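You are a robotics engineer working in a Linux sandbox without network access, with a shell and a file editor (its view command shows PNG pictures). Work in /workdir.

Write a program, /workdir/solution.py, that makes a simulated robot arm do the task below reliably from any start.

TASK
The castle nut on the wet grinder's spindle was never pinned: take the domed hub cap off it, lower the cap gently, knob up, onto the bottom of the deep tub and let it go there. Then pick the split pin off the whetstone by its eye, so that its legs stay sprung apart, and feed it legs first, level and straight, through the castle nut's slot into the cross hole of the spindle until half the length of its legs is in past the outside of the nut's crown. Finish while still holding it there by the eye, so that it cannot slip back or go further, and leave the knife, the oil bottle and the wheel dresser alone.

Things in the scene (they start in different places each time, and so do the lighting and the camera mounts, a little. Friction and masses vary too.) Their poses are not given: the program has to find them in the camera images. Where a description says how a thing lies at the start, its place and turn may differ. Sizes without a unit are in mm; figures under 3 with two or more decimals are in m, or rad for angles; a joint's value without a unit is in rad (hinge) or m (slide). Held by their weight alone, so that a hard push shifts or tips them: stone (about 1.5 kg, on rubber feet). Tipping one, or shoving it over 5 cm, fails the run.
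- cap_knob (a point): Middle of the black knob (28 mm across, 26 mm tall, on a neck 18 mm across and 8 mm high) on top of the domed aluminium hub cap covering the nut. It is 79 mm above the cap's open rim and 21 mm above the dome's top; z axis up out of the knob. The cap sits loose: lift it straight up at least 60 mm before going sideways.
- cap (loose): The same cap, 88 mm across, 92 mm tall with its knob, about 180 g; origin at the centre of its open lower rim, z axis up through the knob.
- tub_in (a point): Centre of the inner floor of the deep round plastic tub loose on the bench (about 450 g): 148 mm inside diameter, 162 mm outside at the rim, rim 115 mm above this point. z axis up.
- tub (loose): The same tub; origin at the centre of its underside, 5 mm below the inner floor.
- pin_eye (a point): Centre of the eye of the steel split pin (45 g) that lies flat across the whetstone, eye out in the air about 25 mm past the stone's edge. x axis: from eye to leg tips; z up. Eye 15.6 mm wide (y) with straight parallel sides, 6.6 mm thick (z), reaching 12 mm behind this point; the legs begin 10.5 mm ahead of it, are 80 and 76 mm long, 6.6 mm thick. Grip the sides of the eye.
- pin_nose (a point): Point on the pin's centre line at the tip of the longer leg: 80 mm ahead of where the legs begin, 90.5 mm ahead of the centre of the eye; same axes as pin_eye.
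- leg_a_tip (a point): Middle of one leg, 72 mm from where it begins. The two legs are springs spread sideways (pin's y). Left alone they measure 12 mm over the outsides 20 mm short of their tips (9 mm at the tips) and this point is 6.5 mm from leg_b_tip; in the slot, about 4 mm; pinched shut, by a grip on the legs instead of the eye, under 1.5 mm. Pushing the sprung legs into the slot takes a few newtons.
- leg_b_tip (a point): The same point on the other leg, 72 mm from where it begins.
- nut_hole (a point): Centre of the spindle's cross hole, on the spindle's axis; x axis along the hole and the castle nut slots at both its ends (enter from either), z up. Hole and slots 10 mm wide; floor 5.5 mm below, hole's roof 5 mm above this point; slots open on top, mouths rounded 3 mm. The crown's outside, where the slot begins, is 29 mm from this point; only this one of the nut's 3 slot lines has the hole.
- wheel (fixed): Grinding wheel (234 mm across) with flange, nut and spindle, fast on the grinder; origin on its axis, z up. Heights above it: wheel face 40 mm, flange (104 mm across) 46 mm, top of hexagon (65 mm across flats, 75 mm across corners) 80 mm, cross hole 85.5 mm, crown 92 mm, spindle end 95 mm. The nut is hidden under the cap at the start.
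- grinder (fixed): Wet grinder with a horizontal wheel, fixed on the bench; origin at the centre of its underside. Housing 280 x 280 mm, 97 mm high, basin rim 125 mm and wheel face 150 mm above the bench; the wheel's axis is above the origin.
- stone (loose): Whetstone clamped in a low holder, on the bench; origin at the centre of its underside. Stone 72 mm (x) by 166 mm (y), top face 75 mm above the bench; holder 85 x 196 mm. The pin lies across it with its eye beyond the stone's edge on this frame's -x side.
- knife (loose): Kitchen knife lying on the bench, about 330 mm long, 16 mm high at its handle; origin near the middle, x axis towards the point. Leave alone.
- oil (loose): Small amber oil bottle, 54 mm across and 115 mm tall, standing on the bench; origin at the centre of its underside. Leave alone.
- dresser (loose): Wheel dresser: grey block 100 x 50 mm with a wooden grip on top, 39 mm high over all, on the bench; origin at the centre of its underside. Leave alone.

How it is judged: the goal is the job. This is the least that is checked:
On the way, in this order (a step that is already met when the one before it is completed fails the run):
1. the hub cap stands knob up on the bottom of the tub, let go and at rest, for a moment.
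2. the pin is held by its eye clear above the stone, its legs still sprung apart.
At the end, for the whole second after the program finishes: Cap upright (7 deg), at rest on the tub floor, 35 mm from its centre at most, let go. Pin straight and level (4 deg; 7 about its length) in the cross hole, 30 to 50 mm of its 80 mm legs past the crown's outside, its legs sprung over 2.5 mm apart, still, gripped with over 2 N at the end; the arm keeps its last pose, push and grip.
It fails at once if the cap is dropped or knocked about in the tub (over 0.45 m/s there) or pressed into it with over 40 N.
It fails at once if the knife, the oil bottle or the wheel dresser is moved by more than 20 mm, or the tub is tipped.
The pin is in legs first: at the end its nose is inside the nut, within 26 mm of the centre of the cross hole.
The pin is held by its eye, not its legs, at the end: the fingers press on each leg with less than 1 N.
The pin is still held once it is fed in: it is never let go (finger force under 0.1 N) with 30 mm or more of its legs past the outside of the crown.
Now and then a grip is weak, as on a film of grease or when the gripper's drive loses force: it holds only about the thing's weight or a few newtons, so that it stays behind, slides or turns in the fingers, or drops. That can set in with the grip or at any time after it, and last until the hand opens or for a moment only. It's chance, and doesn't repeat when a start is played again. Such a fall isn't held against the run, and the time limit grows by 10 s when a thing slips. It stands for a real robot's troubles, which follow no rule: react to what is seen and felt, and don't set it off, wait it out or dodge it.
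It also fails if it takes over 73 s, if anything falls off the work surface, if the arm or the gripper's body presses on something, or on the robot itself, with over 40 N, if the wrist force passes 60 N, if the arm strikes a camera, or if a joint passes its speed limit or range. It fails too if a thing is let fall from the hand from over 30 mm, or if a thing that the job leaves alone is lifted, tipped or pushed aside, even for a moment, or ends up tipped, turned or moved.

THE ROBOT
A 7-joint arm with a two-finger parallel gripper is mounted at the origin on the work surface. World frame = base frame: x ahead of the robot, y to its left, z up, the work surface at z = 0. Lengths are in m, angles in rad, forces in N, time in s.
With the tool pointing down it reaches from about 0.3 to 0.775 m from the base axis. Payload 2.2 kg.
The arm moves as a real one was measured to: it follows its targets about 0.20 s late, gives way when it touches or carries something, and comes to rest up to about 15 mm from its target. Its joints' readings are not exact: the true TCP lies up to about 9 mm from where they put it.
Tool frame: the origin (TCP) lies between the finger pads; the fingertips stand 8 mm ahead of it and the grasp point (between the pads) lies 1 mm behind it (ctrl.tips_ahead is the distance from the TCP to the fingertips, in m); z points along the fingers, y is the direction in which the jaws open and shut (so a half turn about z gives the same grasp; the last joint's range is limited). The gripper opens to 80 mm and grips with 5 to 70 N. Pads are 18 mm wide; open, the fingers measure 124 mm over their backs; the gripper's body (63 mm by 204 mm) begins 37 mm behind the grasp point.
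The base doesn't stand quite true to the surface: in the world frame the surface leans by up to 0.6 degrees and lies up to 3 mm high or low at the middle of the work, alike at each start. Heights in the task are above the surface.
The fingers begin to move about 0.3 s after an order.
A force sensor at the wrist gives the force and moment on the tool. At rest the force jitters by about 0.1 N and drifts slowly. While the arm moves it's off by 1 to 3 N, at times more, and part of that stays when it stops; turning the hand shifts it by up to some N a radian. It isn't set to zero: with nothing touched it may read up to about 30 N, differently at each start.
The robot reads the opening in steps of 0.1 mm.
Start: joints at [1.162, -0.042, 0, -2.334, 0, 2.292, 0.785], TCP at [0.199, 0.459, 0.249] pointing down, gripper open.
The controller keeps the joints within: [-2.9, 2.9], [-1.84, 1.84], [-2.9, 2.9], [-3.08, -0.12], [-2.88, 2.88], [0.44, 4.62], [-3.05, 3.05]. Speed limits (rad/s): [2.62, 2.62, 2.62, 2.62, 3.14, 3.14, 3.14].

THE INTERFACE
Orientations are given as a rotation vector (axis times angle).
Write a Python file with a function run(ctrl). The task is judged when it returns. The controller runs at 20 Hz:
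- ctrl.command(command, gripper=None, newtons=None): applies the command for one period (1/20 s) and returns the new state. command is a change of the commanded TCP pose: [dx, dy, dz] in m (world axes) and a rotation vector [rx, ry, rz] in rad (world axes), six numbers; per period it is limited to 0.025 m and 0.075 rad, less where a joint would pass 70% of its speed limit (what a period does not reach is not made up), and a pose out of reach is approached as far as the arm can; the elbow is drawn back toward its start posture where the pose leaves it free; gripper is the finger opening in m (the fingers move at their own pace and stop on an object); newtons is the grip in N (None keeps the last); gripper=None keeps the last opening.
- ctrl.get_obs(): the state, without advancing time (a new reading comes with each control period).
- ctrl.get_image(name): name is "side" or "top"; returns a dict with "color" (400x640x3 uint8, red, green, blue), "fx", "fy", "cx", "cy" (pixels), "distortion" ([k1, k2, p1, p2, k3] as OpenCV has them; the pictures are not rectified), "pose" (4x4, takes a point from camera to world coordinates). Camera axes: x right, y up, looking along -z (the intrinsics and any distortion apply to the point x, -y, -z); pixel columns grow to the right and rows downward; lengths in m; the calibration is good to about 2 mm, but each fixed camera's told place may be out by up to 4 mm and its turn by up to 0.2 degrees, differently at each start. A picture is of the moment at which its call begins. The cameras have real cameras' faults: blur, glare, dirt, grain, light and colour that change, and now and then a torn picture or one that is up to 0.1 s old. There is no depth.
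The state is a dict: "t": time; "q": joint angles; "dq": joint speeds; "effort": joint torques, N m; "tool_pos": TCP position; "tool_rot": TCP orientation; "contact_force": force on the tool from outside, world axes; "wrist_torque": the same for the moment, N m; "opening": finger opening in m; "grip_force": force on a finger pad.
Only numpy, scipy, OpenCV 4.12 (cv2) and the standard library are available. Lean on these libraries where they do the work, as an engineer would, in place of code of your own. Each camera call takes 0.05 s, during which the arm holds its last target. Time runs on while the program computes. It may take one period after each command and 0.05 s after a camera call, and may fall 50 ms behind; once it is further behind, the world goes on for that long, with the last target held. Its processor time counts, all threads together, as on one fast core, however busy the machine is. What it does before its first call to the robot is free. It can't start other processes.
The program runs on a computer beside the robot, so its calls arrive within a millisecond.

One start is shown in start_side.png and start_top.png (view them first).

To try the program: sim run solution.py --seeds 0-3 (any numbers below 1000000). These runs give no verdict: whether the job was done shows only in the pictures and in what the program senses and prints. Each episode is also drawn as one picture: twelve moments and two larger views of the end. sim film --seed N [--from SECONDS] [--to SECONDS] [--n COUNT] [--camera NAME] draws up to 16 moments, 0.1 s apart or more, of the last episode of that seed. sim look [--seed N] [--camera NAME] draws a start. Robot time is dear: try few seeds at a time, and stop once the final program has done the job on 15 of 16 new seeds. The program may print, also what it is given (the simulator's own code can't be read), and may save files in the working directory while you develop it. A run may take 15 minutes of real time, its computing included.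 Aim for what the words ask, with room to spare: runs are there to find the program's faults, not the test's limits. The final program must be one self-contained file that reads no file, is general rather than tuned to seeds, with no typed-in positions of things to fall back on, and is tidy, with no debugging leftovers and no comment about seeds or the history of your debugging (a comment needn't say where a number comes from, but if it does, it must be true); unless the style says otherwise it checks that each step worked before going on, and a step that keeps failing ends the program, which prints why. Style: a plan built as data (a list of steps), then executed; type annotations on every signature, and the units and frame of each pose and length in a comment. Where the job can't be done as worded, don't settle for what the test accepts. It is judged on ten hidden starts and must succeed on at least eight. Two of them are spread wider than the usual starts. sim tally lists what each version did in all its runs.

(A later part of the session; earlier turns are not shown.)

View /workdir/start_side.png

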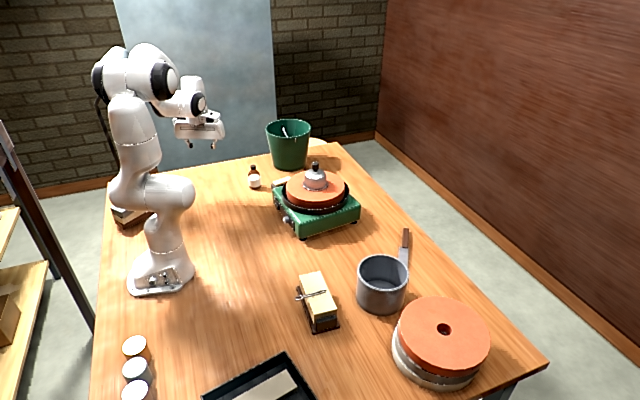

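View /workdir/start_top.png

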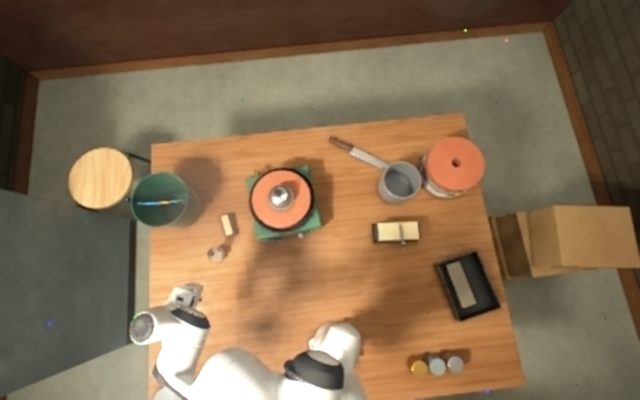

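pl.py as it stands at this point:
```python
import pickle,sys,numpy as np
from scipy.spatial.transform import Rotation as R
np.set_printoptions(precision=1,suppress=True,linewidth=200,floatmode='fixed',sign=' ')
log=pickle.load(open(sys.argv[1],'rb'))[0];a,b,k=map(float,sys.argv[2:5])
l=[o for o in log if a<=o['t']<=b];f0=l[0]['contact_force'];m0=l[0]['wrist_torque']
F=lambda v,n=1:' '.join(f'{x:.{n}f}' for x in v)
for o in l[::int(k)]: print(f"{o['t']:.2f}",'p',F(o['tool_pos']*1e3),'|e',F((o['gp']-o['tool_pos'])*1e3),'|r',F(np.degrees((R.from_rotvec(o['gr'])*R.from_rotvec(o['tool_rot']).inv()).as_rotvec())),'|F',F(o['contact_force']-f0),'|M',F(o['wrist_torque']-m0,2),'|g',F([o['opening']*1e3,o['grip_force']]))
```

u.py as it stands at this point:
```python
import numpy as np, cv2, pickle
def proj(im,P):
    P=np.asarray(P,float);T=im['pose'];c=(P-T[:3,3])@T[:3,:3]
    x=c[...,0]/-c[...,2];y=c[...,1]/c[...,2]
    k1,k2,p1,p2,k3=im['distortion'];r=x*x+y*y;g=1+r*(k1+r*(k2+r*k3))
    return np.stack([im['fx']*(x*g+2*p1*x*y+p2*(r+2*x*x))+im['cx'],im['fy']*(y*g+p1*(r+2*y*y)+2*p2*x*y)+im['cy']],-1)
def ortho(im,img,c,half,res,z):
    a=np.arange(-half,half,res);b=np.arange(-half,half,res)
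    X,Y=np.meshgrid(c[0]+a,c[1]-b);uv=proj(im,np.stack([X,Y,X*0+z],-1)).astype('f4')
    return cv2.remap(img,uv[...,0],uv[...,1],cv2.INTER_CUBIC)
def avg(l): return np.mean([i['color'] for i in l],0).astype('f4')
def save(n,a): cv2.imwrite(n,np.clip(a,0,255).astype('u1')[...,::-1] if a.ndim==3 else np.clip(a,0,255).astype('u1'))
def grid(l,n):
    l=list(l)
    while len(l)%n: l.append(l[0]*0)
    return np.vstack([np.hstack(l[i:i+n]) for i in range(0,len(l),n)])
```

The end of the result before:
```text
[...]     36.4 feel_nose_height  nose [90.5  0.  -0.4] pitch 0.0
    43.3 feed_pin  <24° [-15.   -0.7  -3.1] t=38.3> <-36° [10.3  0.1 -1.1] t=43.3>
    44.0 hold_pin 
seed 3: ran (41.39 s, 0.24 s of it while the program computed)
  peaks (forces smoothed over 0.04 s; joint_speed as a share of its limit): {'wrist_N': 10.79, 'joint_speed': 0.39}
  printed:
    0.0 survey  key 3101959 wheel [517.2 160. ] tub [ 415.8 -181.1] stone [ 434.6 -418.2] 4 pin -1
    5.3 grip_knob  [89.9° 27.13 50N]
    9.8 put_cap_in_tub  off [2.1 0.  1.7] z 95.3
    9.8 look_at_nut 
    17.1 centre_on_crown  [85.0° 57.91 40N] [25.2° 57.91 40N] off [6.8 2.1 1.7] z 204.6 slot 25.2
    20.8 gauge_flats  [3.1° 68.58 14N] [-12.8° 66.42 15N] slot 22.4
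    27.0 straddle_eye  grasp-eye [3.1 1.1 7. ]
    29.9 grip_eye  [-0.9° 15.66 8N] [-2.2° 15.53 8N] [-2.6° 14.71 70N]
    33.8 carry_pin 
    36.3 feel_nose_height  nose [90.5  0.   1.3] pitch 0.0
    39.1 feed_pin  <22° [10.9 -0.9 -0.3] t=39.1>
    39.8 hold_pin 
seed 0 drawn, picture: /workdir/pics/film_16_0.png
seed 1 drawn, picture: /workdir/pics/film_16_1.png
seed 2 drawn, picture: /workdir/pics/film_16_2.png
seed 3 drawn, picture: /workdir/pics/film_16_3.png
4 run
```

```bash
cd /workdir; python3 pl.py data/r_2811040.pkl 36.5 44 2;python3 pl.py data/r_2850371.pkl 37.7 41 2; python3 pl.py data/r_2850371.pkl 4.5 7 2
cat > ends.py <<'E'
from u import *
import sys
exec(open('solution.py').read())
L=[]
for k in sys.argv[1:]:
    log,ims,J=pickle.load(open(f'data/r_{k}.pkl','rb'))
    for n,cam,shots,o in ims[-2:]:
        v=View(shots);u,vv=v.pixels(J['wheel']+[-.03,0,.045]).round().astype(int)
        L.append(cv2.resize(v.rgb[vv-25:vv+25,u-32:u+32],None,fx=5,fy=5,interpolation=cv2.INTER_CUBIC))
    u,vv=v.pixels(J['tub']+[0,0,.08]).round().astype(int);L.append(cv2.resize(v.rgb[vv-25:vv+25,u-32:u+32],None,fx=5,fy=5,interpolation=cv2.INTER_CUBIC))
save('v.png',grid(L,6))
E
python3 ends.py 2831812 2850371 2811040 3101959
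```

View /workdir/v.png

View /workdir/pics/film_16_2.png

```text
36.52 p 522.4 119.7 197.5 |e 1.9 0.2 1.4 |r 0.1 -0.2 -0.0 |F 0.0 0.0 0.0 |M 0.00 0.00 0.00 |g 14.7 70.0
36.62 p 523.9 120.4 199.0 |e 0.5 -0.5 -0.1 |r 0.0 0.0 -0.1 |F 0.3 -0.0 0.4 |M 0.04 -0.05 -0.01 |g 14.7 70.0
36.73 p 524.1 120.1 198.9 |e 0.3 -0.2 -0.0 |r 0.1 0.0 -0.0 |F -0.2 -0.0 0.2 |M 0.01 0.01 -0.01 |g 14.7 70.0
36.83 p 524.7 119.7 198.6 |e 0.6 0.6 0.3 |r 0.1 0.0 0.0 |F 0.1 0.1 0.0 |M -0.03 0.02 -0.01 |g 14.7 70.0
36.92 p 526.9 120.8 199.0 |e 0.5 0.4 -0.1 |r 0.0 0.2 -0.1 |F 0.1 -0.2 0.2 |M -0.02 -0.01 -0.01 |g 14.7 70.0
37.02 p 528.8 122.7 199.5 |e 0.6 -0.5 -0.6 |r 0.0 0.2 -0.2 |F 0.3 0.6 0.5 |M 0.02 -0.01 -0.00 |g 14.7 70.0
37.12 p 530.4 124.0 199.3 |e 1.0 -0.9 -0.4 |r 0.0 0.1 -0.2 |F 0.8 0.4 0.4 |M 0.02 0.00 -0.00 |g 14.7 70.0
37.23 p 532.6 124.5 199.0 |e 0.8 -0.6 -0.1 |r 0.0 0.2 -0.2 |F 0.2 -0.0 -0.5 |M 0.02 -0.02 -0.00 |g 14.7 70.0
37.33 p 534.9 124.9 198.9 |e 0.5 -0.1 0.0 |r 0.0 0.2 -0.2 |F 0.5 0.3 0.7 |M -0.00 -0.01 -0.01 |g 14.7 70.0
37.42 p 536.8 125.9 198.4 |e 0.6 -0.2 -0.2 |r 0.0 0.1 -0.2 |F -0.4 0.6 0.3 |M -0.00 -0.02 -0.01 |g 14.7 70.0
37.52 p 538.7 127.2 197.7 |e 0.7 -0.6 -0.2 |r 0.0 0.1 -0.2 |F -0.1 0.1 0.6 |M 0.01 -0.02 -0.01 |g 14.7 70.0
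37.62 p 540.8 128.1 196.9 |e 0.6 -0.6 -0.1 |r 0.0 0.1 -0.1 |F 0.3 -0.4 0.8 |M -0.01 -0.01 -0.01 |g 14.7 70.0
37.73 p 542.9 128.6 196.3 |e 0.6 -0.1 0.1 |r 0.0 0.1 -0.1 |F -0.3 -0.0 -0.4 |M -0.01 -0.01 -0.01 |g 14.7 70.0
37.83 p 545.1 129.3 196.5 |e 0.3 0.0 -0.1 |r 0.0 0.1 -0.1 |F 0.8 -0.1 0.3 |M -0.01 -0.02 -0.02 |g 14.7 70.0
37.92 p 547.2 130.6 196.6 |e 0.2 -0.3 -0.2 |r 0.0 0.1 -0.1 |F -0.5 -0.8 0.8 |M -0.07 0.05 -0.03 |g 14.7 70.0
38.02 p 548.3 131.0 196.3 |e 1.2 0.1 0.1 |r 0.1 -0.1 -0.1 |F -1.7 -1.5 0.8 |M -0.25 0.33 -0.04 |g 14.7 70.0
38.12 p 548.8 130.4 195.8 |e 2.7 1.6 0.6 |r 0.1 -0.3 0.0 |F -3.3 -2.3 0.7 |M -0.41 0.71 -0.01 |g 14.7 70.0
38.23 p 549.2 130.1 195.8 |e 4.3 2.7 0.9 |r 0.2 -0.5 0.1 |F -5.7 -3.1 0.9 |M -0.58 1.13 0.01 |g 14.7 70.0
38.33 p 549.2 130.6 195.8 |e -0.2 0.1 1.3 |r 0.3 -0.8 0.0 |F -7.5 -3.7 1.1 |M -0.77 1.48 -0.00 |g 14.7 70.0
38.42 p 549.3 130.6 195.7 |e -0.4 0.1 1.4 |r 0.3 -0.8 0.0 |F -3.0 -2.1 0.5 |M -0.38 0.67 -0.02 |g 14.7 70.0
38.52 p 548.5 129.8 195.4 |e -1.7 -0.0 1.9 |r 0.1 -0.3 0.1 |F 0.6 0.4 -0.1 |M 0.01 -0.06 -0.01 |g 14.7 70.0
38.62 p 544.1 128.2 195.7 |e -3.5 -1.2 2.0 |r -0.0 -0.2 0.1 |F 1.4 0.5 -0.4 |M 0.05 -0.08 -0.01 |g 14.7 70.0
38.73 p 537.2 124.7 196.8 |e -4.5 -1.1 1.5 |r 0.1 -0.4 0.1 |F -1.0 -0.1 -0.2 |M 0.00 0.02 -0.00 |g 14.7 70.0
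38.83 p 532.1 121.6 198.6 |e -5.4 -0.7 0.1 |r 0.0 -0.1 0.2 |F -0.2 -0.2 -0.7 |M -0.04 0.01 -0.01 |g 14.7 70.0
38.92 p 529.0 120.7 199.7 |e -4.5 -0.7 -0.8 |r -0.0 0.1 0.2 |F -0.3 -0.5 0.2 |M 0.02 0.04 -0.01 |g 14.7 70.0
39.02 p 527.5 120.3 199.5 |e -3.2 -0.4 -0.6 |r -0.0 -0.0 0.1 |F 0.3 0.0 0.5 |M 0.01 -0.01 0.00 |g 14.7 70.0
39.12 p 526.7 121.0 198.8 |e -2.9 0.0 0.1 |r -0.0 -0.1 0.5 |F 1.0 -0.3 -0.5 |M -0.07 -0.05 0.01 |g 14.7 70.0
39.23 p 525.1 126.5 198.7 |e -3.0 -1.2 0.2 |r -0.0 -0.0 1.2 |F 0.6 -0.9 -0.0 |M -0.09 -0.07 0.00 |g 14.7 70.0
39.33 p 521.5 137.8 198.8 |e -2.6 -3.7 0.1 |r 0.0 -0.1 1.3 |F 0.4 -1.2 0.3 |M -0.03 -0.07 0.01 |g 14.7 70.0
39.42 p 517.1 152.6 199.0 |e -1.6 -5.2 -0.1 |r -0.0 -0.1 0.9 |F 1.4 0.8 -0.0 |M 0.04 -0.07 0.01 |g 14.7 70.0
39.52 p 512.9 167.3 199.2 |e 0.3 -4.2 -0.3 |r -0.0 -0.0 0.5 |F -0.6 0.7 -0.1 |M 0.04 -0.02 0.00 |g 14.7 70.0
39.62 p 512.1 181.8 200.3 |e 0.8 -2.4 -1.4 |r -0.0 -0.1 0.1 |F -0.7 -0.3 0.2 |M 0.00 -0.07 0.03 |g 14.7 70.0
39.73 p 514.5 197.8 201.7 |e 0.0 -2.1 -2.8 |r 0.1 -0.4 -0.0 |F 0.3 0.2 0.5 |M 0.01 -0.13 0.03 |g 14.7 70.0
39.83 p 518.7 214.9 201.6 |e -0.5 -3.3 -2.7 |r -0.0 -0.3 -0.0 |F -0.2 0.1 0.9 |M 0.07 -0.22 0.03 |g 14.7 70.0
39.92 p 522.6 229.3 200.0 |e 1.0 -2.7 -1.1 |r -0.0 -0.4 -0.4 |F -1.7 0.7 0.8 |M 0.11 -0.21 0.01 |g 14.7 70.0
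40.02 p 527.8 238.8 199.1 |e 1.8 0.0 -0.2 |r 0.2 -0.7 -1.0 |F -1.2 0.2 0.9 |M 0.07 -0.21 0.02 |g 14.7 70.0
40.12 p 535.0 245.4 199.6 |e -0.5 1.5 -0.7 |r 0.1 -0.5 -1.4 |F 0.2 0.1 0.5 |M 0.04 -0.32 0.02 |g 14.7 70.0
40.23 p 538.8 249.5 198.9 |e -1.7 1.1 0.0 |r 0.0 -0.3 -1.3 |F 0.5 0.1 0.7 |M 0.05 -0.35 0.04 |g 14.7 70.0
40.33 p 538.4 251.0 196.7 |e -0.6 0.7 2.2 |r 0.1 -0.4 -1.0 |F -0.0 0.7 -0.4 |M 0.04 -0.28 0.05 |g 14.7 70.0
40.42 p 538.4 250.9 196.7 |e -0.6 0.8 2.2 |r 0.1 -0.4 -0.5 |F 0.1 0.4 0.1 |M 0.01 -0.28 0.05 |g 14.7 70.0
40.52 p 539.0 250.4 197.9 |e -1.1 1.3 1.0 |r 0.1 -0.3 -0.3 |F -0.8 0.1 0.3 |M -0.02 -0.29 0.04 |g 14.7 70.0
40.62 p 539.1 250.5 198.5 |e -1.2 1.2 0.4 |r 0.1 -0.2 -0.3 |F -0.3 0.4 0.4 |M -0.00 -0.31 0.05 |g 14.7 70.0
40.73 p 538.8 251.1 198.5 |e -0.9 0.6 0.4 |r 0.1 -0.2 -0.2 |F -0.5 0.3 -0.1 |M 0.00 -0.27 0.04 |g 14.7 70.0
40.83 p 538.6 251.5 198.5 |e -0.8 0.2 0.4 |r 0.1 -0.2 -0.1 |F -0.3 0.4 -0.0 |M 0.02 -0.28 0.05 |g 14.7 70.0
40.92 p 539.1 250.4 198.5 |e -0.4 0.7 0.4 |r 0.1 -0.2 -0.0 |F 0.2 1.0 -0.1 |M 0.03 -0.26 0.04 |g 14.7 70.0
41.02 p 540.6 247.8 198.7 |e -0.1 1.9 0.2 |r 0.2 -0.2 0.2 |F -0.5 0.2 -0.3 |M -0.02 -0.25 0.04 |g 14.7 70.0
41.12 p 543.3 247.0 199.5 |e -1.0 1.5 -0.6 |r 0.1 0.0 0.0 |F -0.0 0.1 0.4 |M -0.02 -0.28 0.05 |g 14.7 70.0
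41.23 p 545.9 247.3 199.2 |e -1.8 -0.1 -0.3 |r -0.0 0.0 0.1 |F -0.4 0.5 1.3 |M 0.02 -0.29 0.06 |g 14.7 70.0
41.33 p 547.3 246.2 197.7 |e -1.5 -0.3 1.2 |r -0.2 -0.1 0.3 |F -0.1 0.6 -0.0 |M 0.02 -0.26 0.04 |g 14.7 70.0
41.42 p 549.0 243.7 197.2 |e -1.3 0.9 1.7 |r -0.1 -0.2 0.2 |F -0.4 -0.5 -0.7 |M -0.04 -0.27 0.04 |g 14.7 70.0
41.52 p 551.1 242.6 197.9 |e -1.6 0.7 0.3 |r -0.1 -0.1 0.1 |F 0.3 -0.9 0.2 |M -0.03 -0.28 0.05 |g 14.7 70.0
41.62 p 552.4 242.8 198.0 |e -1.2 -0.7 -0.5 |r -0.1 -0.1 0.2 |F 0.3 0.2 0.4 |M 0.03 -0.29 0.05 |g 14.7 70.0
41.73 p 553.2 241.7 196.5 |e -0.2 -1.0 0.3 |r -0.1 -0.1 0.1 |F -0.9 0.6 0.5 |M 0.02 -0.26 0.04 |g 14.7 70.0
41.83 p 555.0 239.5 195.3 |e -0.2 -0.1 1.1 |r 0.0 -0.2 0.1 |F -0.8 -0.2 -0.7 |M -0.02 -0.27 0.05 |g 14.7 70.0
41.92 p 557.8 237.9 195.9 |e -1.3 0.2 0.5 |r -0.0 -0.0 0.1 |F -0.1 0.7 0.2 |M -0.02 -0.30 0.04 |g 14.7 70.0
42.02 p 559.5 237.1 196.6 |e -1.1 -0.2 -0.2 |r -0.0 -0.0 0.1 |F -0.3 0.2 0.4 |M -0.01 -0.29 0.03 |g 14.7 70.0
42.12 p 559.6 235.9 196.5 |e 0.6 -0.3 -0.1 |r 0.1 -0.4 0.0 |F -0.8 0.5 0.2 |M 0.01 -0.24 0.04 |g 14.7 70.0
42.23 p 561.5 234.8 196.7 |e 0.5 -0.5 -0.3 |r 0.1 -0.4 0.0 |F -3.9 2.5 0.8 |M 0.59 0.64 0.02 |g 14.7 70.0
42.33 p 561.7 234.8 196.3 |e 2.0 -1.7 0.3 |r 0.1 -0.4 -0.1 |F -3.8 2.0 1.2 |M 0.42 0.45 0.03 |g 14.7 70.0
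42.42 p 561.9 234.7 196.3 |e 3.6 -3.0 0.7 |r 0.1 -0.4 -0.1 |F -5.2 3.2 1.0 |M 0.62 0.78 0.02 |g 14.7 70.0
42.52 p 564.6 233.0 197.3 |e 2.7 -2.6 -0.0 |r 0.1 -0.2 -0.0 |F -0.8 0.6 0.2 |M 0.03 -0.10 0.02 |g 14.7 70.0
42.62 p 570.0 227.9 198.4 |e -1.1 1.1 -0.9 |r 0.0 0.0 0.1 |F -0.3 -0.0 -0.4 |M 0.17 -0.25 0.09 |g 14.7 70.0
42.73 p 573.0 225.1 197.8 |e -2.2 2.6 -0.3 |r -0.1 0.1 0.0 |F -0.4 1.2 0.1 |M 0.29 -0.33 0.14 |g 14.7 70.0
42.83 p 573.4 226.0 196.9 |e -0.8 0.5 0.6 |r -0.1 -0.0 -0.0 |F -0.4 0.8 0.3 |M 0.04 -0.31 0.05 |g 14.7 70.0
42.92 p 574.0 225.7 197.4 |e 0.4 -0.3 0.1 |r 0.0 -0.3 0.0 |F -0.7 0.8 0.1 |M 0.16 -0.15 0.05 |g 14.7 70.0
43.02 p 576.5 224.1 198.6 |e -0.3 0.0 -1.1 |r 0.0 -0.2 0.1 |F 0.2 0.0 0.7 |M 0.05 -0.27 0.05 |g 14.7 70.0
43.12 p 578.8 221.9 198.6 |e -0.8 0.9 -1.1 |r -0.0 -0.2 0.1 |F 0.1 0.4 1.3 |M 0.09 -0.35 0.07 |g 14.7 70.0
43.23 p 579.8 221.0 197.4 |e 0.0 0.5 0.1 |r -0.0 -0.2 0.0 |F 0.1 0.6 0.1 |M 0.09 -0.34 0.08 |g 14.7 70.0
43.33 p 581.2 221.2 197.2 |e -0.7 0.0 0.3 |r -0.0 -0.2 0.0 |F -0.9 0.5 0.3 |M 0.00 -0.20 0.04 |g 14.7 70.0
43.42 p 582.3 220.3 197.4 |e -1.9 0.9 0.1 |r -0.0 -0.1 0.1 |F 0.8 0.5 0.3 |M -0.04 -0.32 0.04 |g 14.7 70.0
43.52 p 582.1 220.3 197.2 |e -1.7 0.9 0.3 |r 0.0 -0.1 0.1 |F 0.3 0.4 0.8 |M -0.04 -0.32 0.05 |g 14.7 70.0
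43.62 p 581.9 220.5 197.2 |e -1.4 0.8 0.3 |r 0.0 -0.1 0.1 |F 0.1 0.1 0.6 |M -0.06 -0.32 0.04 |g 14.7 70.0
43.73 p 581.7 220.9 197.4 |e -1.2 0.4 0.1 |r 0.0 -0.1 0.0 |F -0.1 0.1 0.6 |M -0.09 -0.28 0.03 |g 14.7 70.0
43.83 p 581.2 221.2 197.4 |e -0.8 -0.0 0.1 |r 0.0 -0.1 0.0 |F 0.1 0.1 0.5 |M -0.09 -0.27 0.03 |g 14.7 70.0
43.92 p 580.9 221.4 197.3 |e -0.5 -0.2 0.2 |r 0.0 -0.2 -0.0 |F -0.0 -0.0 0.2 |M -0.08 -0.28 0.04 |g 14.7 70.0
37.74 p 328.2 224.2 198.4 |e 0.4 0.4 -0.3 |r 0.0 -0.0 0.1 |F 0.0 0.0 0.0 |M 0.00 0.00 0.00 |g 14.7 70.0
37.84 p 327.7 224.7 198.0 |e 0.9 -0.1 0.1 |r -0.0 -0.1 0.0 |F -0.9 0.1 0.3 |M 0.02 0.08 0.01 |g 14.7 70.0
37.94 p 329.6 223.9 197.8 |e 1.2 0.6 0.2 |r -0.1 -0.2 0.3 |F -1.2 0.6 0.5 |M 0.02 0.04 0.01 |g 14.7 70.0
38.04 p 333.2 222.0 198.2 |e -0.2 2.6 -0.1 |r -0.1 -0.1 0.5 |F -0.9 0.0 -0.2 |M -0.04 0.01 -0.00 |g 14.7 70.0
38.14 p 336.0 221.5 198.4 |e -0.8 3.0 -0.3 |r -0.1 -0.1 0.4 |F -0.5 -0.4 0.6 |M -0.06 -0.00 0.01 |g 14.7 70.0
38.24 p 337.1 222.9 198.0 |e 0.3 1.6 0.1 |r -0.1 -0.2 0.3 |F 0.2 -0.0 -0.3 |M 0.01 0.03 0.01 |g 14.7 70.0
38.34 p 338.7 223.5 197.8 |e 0.9 0.9 0.3 |r -0.1 -0.1 0.1 |F -0.4 -0.1 0.2 |M 0.01 0.05 0.00 |g 14.7 70.0
38.44 p 341.6 222.6 197.8 |e 0.2 1.7 -0.1 |r -0.0 -0.1 0.2 |F -0.5 1.1 0.5 |M -0.00 0.03 -0.01 |g 14.7 70.0
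38.54 p 344.3 221.9 197.3 |e -0.3 2.4 -0.3 |r -0.1 -0.2 0.4 |F 0.5 0.2 0.1 |M -0.04 0.01 0.00 |g 14.7 70.0
38.64 p 346.1 222.4 196.5 |e 0.1 1.9 -0.2 |r -0.1 -0.2 0.2 |F -0.2 0.4 -0.0 |M 0.02 0.05 0.01 |g 14.7 70.0
38.74 p 347.8 223.4 195.6 |e 0.6 0.8 0.1 |r -0.0 -0.1 0.1 |F -0.7 0.2 0.4 |M 0.05 0.05 0.02 |g 14.7 70.0
38.84 p 350.1 223.5 195.5 |e 0.5 0.7 0.1 |r -0.1 -0.1 0.2 |F -0.7 -0.1 -0.1 |M 0.07 0.06 0.02 |g 14.7 70.0
38.94 p 353.1 222.9 195.8 |e -0.3 1.2 -0.2 |r -0.1 -0.1 0.2 |F -0.8 0.8 -0.0 |M 0.08 0.04 0.04 |g 14.7 70.0
39.04 p 355.3 223.1 195.8 |e -0.3 0.9 -0.2 |r -0.1 -0.0 0.1 |F -0.4 0.9 0.1 |M 0.07 0.03 0.04 |g 14.7 70.0
39.14 p 356.8 224.0 195.5 |e 0.4 0.1 0.1 |r -0.1 -0.1 0.1 |F -1.0 0.4 0.1 |M 0.05 0.06 0.02 |g 14.7 70.0
39.24 p 359.2 223.9 195.6 |e 0.2 0.1 0.1 |r -0.1 -0.0 0.1 |F -1.2 0.9 0.1 |M 0.06 0.07 0.03 |g 14.7 70.0
39.34 p 362.4 223.7 196.3 |e -0.8 0.3 -0.3 |r -0.1 0.1 0.1 |F -0.8 1.0 -0.0 |M 0.07 0.06 0.04 |g 14.7 70.0
39.44 p 364.7 224.0 196.6 |e -0.9 -0.1 -0.3 |r -0.2 0.1 0.1 |F -0.9 0.4 -0.0 |M 0.05 0.07 0.01 |g 14.7 70.0
39.54 p 366.2 224.2 196.4 |e -0.2 -0.3 0.2 |r -0.1 0.1 0.1 |F -0.8 0.3 0.2 |M 0.05 0.10 0.01 |g 14.7 70.0
39.64 p 368.2 224.0 196.4 |e -0.0 -0.2 0.3 |r -0.1 0.1 0.1 |F -0.3 0.2 0.3 |M 0.03 0.08 0.02 |g 14.7 70.0
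39.74 p 370.9 223.8 196.7 |e -0.5 0.0 -0.0 |r -0.2 0.1 0.1 |F -1.1 0.8 0.4 |M 0.09 0.17 0.04 |g 14.7 70.0
39.84 p 373.1 223.9 196.9 |e -0.5 -0.2 -0.2 |r -0.2 0.1 0.1 |F -0.9 0.5 0.0 |M 0.06 0.06 0.03 |g 14.7 70.0
39.94 p 375.0 224.1 196.7 |e -0.2 -0.4 -0.0 |r -0.1 0.1 0.1 |F -0.6 -0.4 0.1 |M 0.03 0.07 0.01 |g 14.7 70.0
40.04 p 377.2 223.9 196.5 |e -0.2 -0.2 0.2 |r -0.1 0.1 0.1 |F -0.4 -0.6 -0.5 |M 0.06 0.07 0.02 |g 14.7 70.0
40.14 p 379.6 223.7 196.6 |e -0.4 -0.1 0.0 |r -0.1 0.1 0.0 |F -0.9 0.9 -0.2 |M 0.07 0.06 0.02 |g 14.7 70.0
40.24 p 381.8 223.8 196.8 |e -1.1 -0.2 -0.1 |r -0.1 0.1 0.0 |F -0.2 1.0 0.5 |M 0.05 0.05 0.01 |g 14.7 70.0
40.34 p 383.2 223.9 196.6 |e -2.5 -0.3 0.1 |r -0.1 0.1 0.1 |F 0.2 0.3 0.4 |M 0.05 -0.04 0.01 |g 14.7 70.0
40.44 p 382.7 224.4 196.3 |e -2.0 -0.8 0.3 |r -0.1 0.0 0.0 |F -0.2 -0.3 0.2 |M -0.09 -0.04 -0.02 |g 14.7 70.0
40.54 p 381.5 224.6 196.3 |e -0.8 -0.9 0.4 |r -0.0 0.0 -0.1 |F -0.3 -0.4 -0.5 |M -0.14 -0.00 -0.03 |g 14.7 70.0
40.64 p 380.8 224.1 196.7 |e -0.1 -0.5 0.0 |r -0.0 0.0 -0.2 |F -0.1 -0.4 -0.3 |M -0.05 0.02 -0.01 |g 14.7 70.0
40.74 p 380.8 224.0 197.2 |e -0.1 -0.3 -0.5 |r -0.0 0.1 -0.1 |F -0.1 -0.1 -0.1 |M -0.02 0.03 0.00 |g 14.7 70.0
40.84 p 380.8 224.0 197.3 |e -0.1 -0.4 -0.6 |r -0.0 0.1 -0.1 |F -0.2 0.1 -0.2 |M -0.02 0.04 0.01 |g 14.7 70.0
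4.54 p 452.2 223.4 241.9 |e 0.5 0.5 1.2 |r 0.1 -0.1 0.0 |F 0.0 0.0 0.0 |M 0.00 0.00 0.00 |g 64.0 0.0
4.64 p 452.4 223.5 242.1 |e 0.3 0.4 1.0 |r 0.1 -0.1 -0.0 |F 0.2 -0.1 0.1 |M -0.00 0.01 -0.00 |g 57.8 0.0
4.74 p 452.8 223.7 242.6 |e -0.0 0.1 0.5 |r 0.1 -0.0 -0.0 |F 0.4 0.1 0.1 |M 0.01 0.00 -0.01 |g 48.3 0.0
4.84 p 453.6 223.8 243.3 |e -0.9 0.1 -0.1 |r 0.0 0.1 0.0 |F 2.7 0.3 1.4 |M -0.02 -0.52 -0.01 |g 38.3 1.1
4.94 p 455.4 223.2 245.0 |e -2.7 0.6 -1.8 |r -0.1 0.3 0.1 |F 2.5 -0.1 2.1 |M -0.01 -0.50 -0.00 |g 28.4 2.4
5.04 p 455.8 222.9 245.3 |e -3.1 1.0 -2.2 |r -0.1 0.3 0.1 |F 1.5 -0.1 -1.2 |M -0.01 -0.36 -0.01 |g 27.1 49.7
5.14 p 455.7 223.0 245.3 |e 0.0 0.8 -2.2 |r -0.1 0.3 0.1 |F 2.0 -0.4 -1.0 |M -0.07 -0.45 -0.02 |g 27.1 49.7
5.24 p 455.8 223.2 245.0 |e -0.1 0.7 -1.8 |r -0.1 0.3 0.0 |F 1.8 0.2 -0.7 |M -0.07 -0.49 -0.01 |g 27.1 49.8
5.34 p 456.3 223.4 245.5 |e -0.5 0.5 -0.1 |r 0.0 0.1 0.0 |F 0.1 -0.5 -2.5 |M -0.03 -0.12 -0.00 |g 27.1 49.6
5.44 p 456.2 224.0 251.4 |e -0.4 -0.2 2.5 |r 0.2 -0.4 -0.1 |F 1.3 -0.6 -4.8 |M -0.13 -0.24 0.01 |g 27.1 49.6
5.54 p 457.3 226.2 268.2 |e -1.5 -2.4 2.9 |r 0.2 -0.5 -0.2 |F 1.9 -0.3 -3.0 |M -0.06 -0.08 -0.00 |g 27.1 49.6
5.64 p 457.6 228.2 293.4 |e -1.8 -4.3 0.5 |r -0.0 -0.3 -0.2 |F 2.1 1.2 -2.4 |M 0.08 -0.07 0.00 |g 27.1 49.6
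5.74 p 456.1 227.5 316.1 |e -0.3 -3.7 -1.5 |r -0.4 -0.1 -0.1 |F -0.2 1.5 -0.4 |M 0.04 -0.02 0.01 |g 27.1 49.6
5.84 p 454.4 224.9 327.6 |e 1.4 -1.2 -0.1 |r -0.5 0.1 0.0 |F 0.0 0.3 -0.3 |M 0.00 0.04 0.00 |g 27.1 49.6
5.94 p 454.5 221.2 329.2 |e 1.6 0.1 3.0 |r -0.5 -0.1 0.3 |F -0.3 1.2 -2.4 |M 0.10 -0.00 -0.01 |g 27.1 49.6
6.04 p 457.4 213.1 329.2 |e 0.2 -0.6 3.8 |r -0.4 -0.3 0.0 |F -0.3 1.7 -1.8 |M 0.26 0.08 0.00 |g 27.1 49.6
6.14 p 464.0 193.1 330.3 |e -3.3 0.3 2.7 |r -0.4 -0.2 -0.0 |F 0.8 4.1 -1.5 |M 0.32 0.00 0.00 |g 27.1 49.6
6.24 p 471.2 159.1 331.0 |e -5.9 5.2 2.0 |r -0.2 -0.1 0.3 |F 0.1 3.0 -0.6 |M 0.11 -0.08 -0.01 |g 27.1 49.6
6.34 p 475.9 119.8 330.7 |e -4.8 8.8 2.3 |r -0.3 -0.3 0.5 |F -1.1 -0.5 -3.8 |M -0.10 -0.05 0.00 |g 27.1 49.6
6.44 p 479.2 83.7 331.1 |e -2.1 7.0 1.9 |r -0.5 -0.3 0.4 |F 1.0 0.4 -2.4 |M -0.06 0.02 -0.00 |g 27.1 49.6
6.54 p 483.3 48.9 332.2 |e -0.2 3.7 0.8 |r -0.4 -0.1 0.3 |F -0.3 2.2 -1.9 |M 0.06 0.02 -0.00 |g 27.1 49.6
6.64 p 486.2 10.8 331.6 |e 3.1 3.8 1.4 |r -0.5 -0.1 0.3 |F -1.1 -0.4 -2.4 |M 0.00 0.06 -0.01 |g 27.1 49.6
6.74 p 491.2 -28.9 332.1 |e 4.1 5.4 0.9 |r -0.7 0.1 0.3 |F -0.3 -2.4 -0.7 |M -0.10 0.05 -0.00 |g 27.1 49.6
6.84 p 498.6 -66.4 333.1 |e 2.9 4.9 -0.1 |r -0.4 0.3 0.3 |F 0.3 1.2 -4.6 |M -0.08 -0.03 -0.01 |g 27.1 49.6
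6.94 p 504.1 -102.3 332.7 |e 3.4 2.8 0.3 |r 0.2 0.1 0.0 |F -0.9 1.9 -1.5 |M 0.06 -0.05 0.00 |g 27.1 49.6
```

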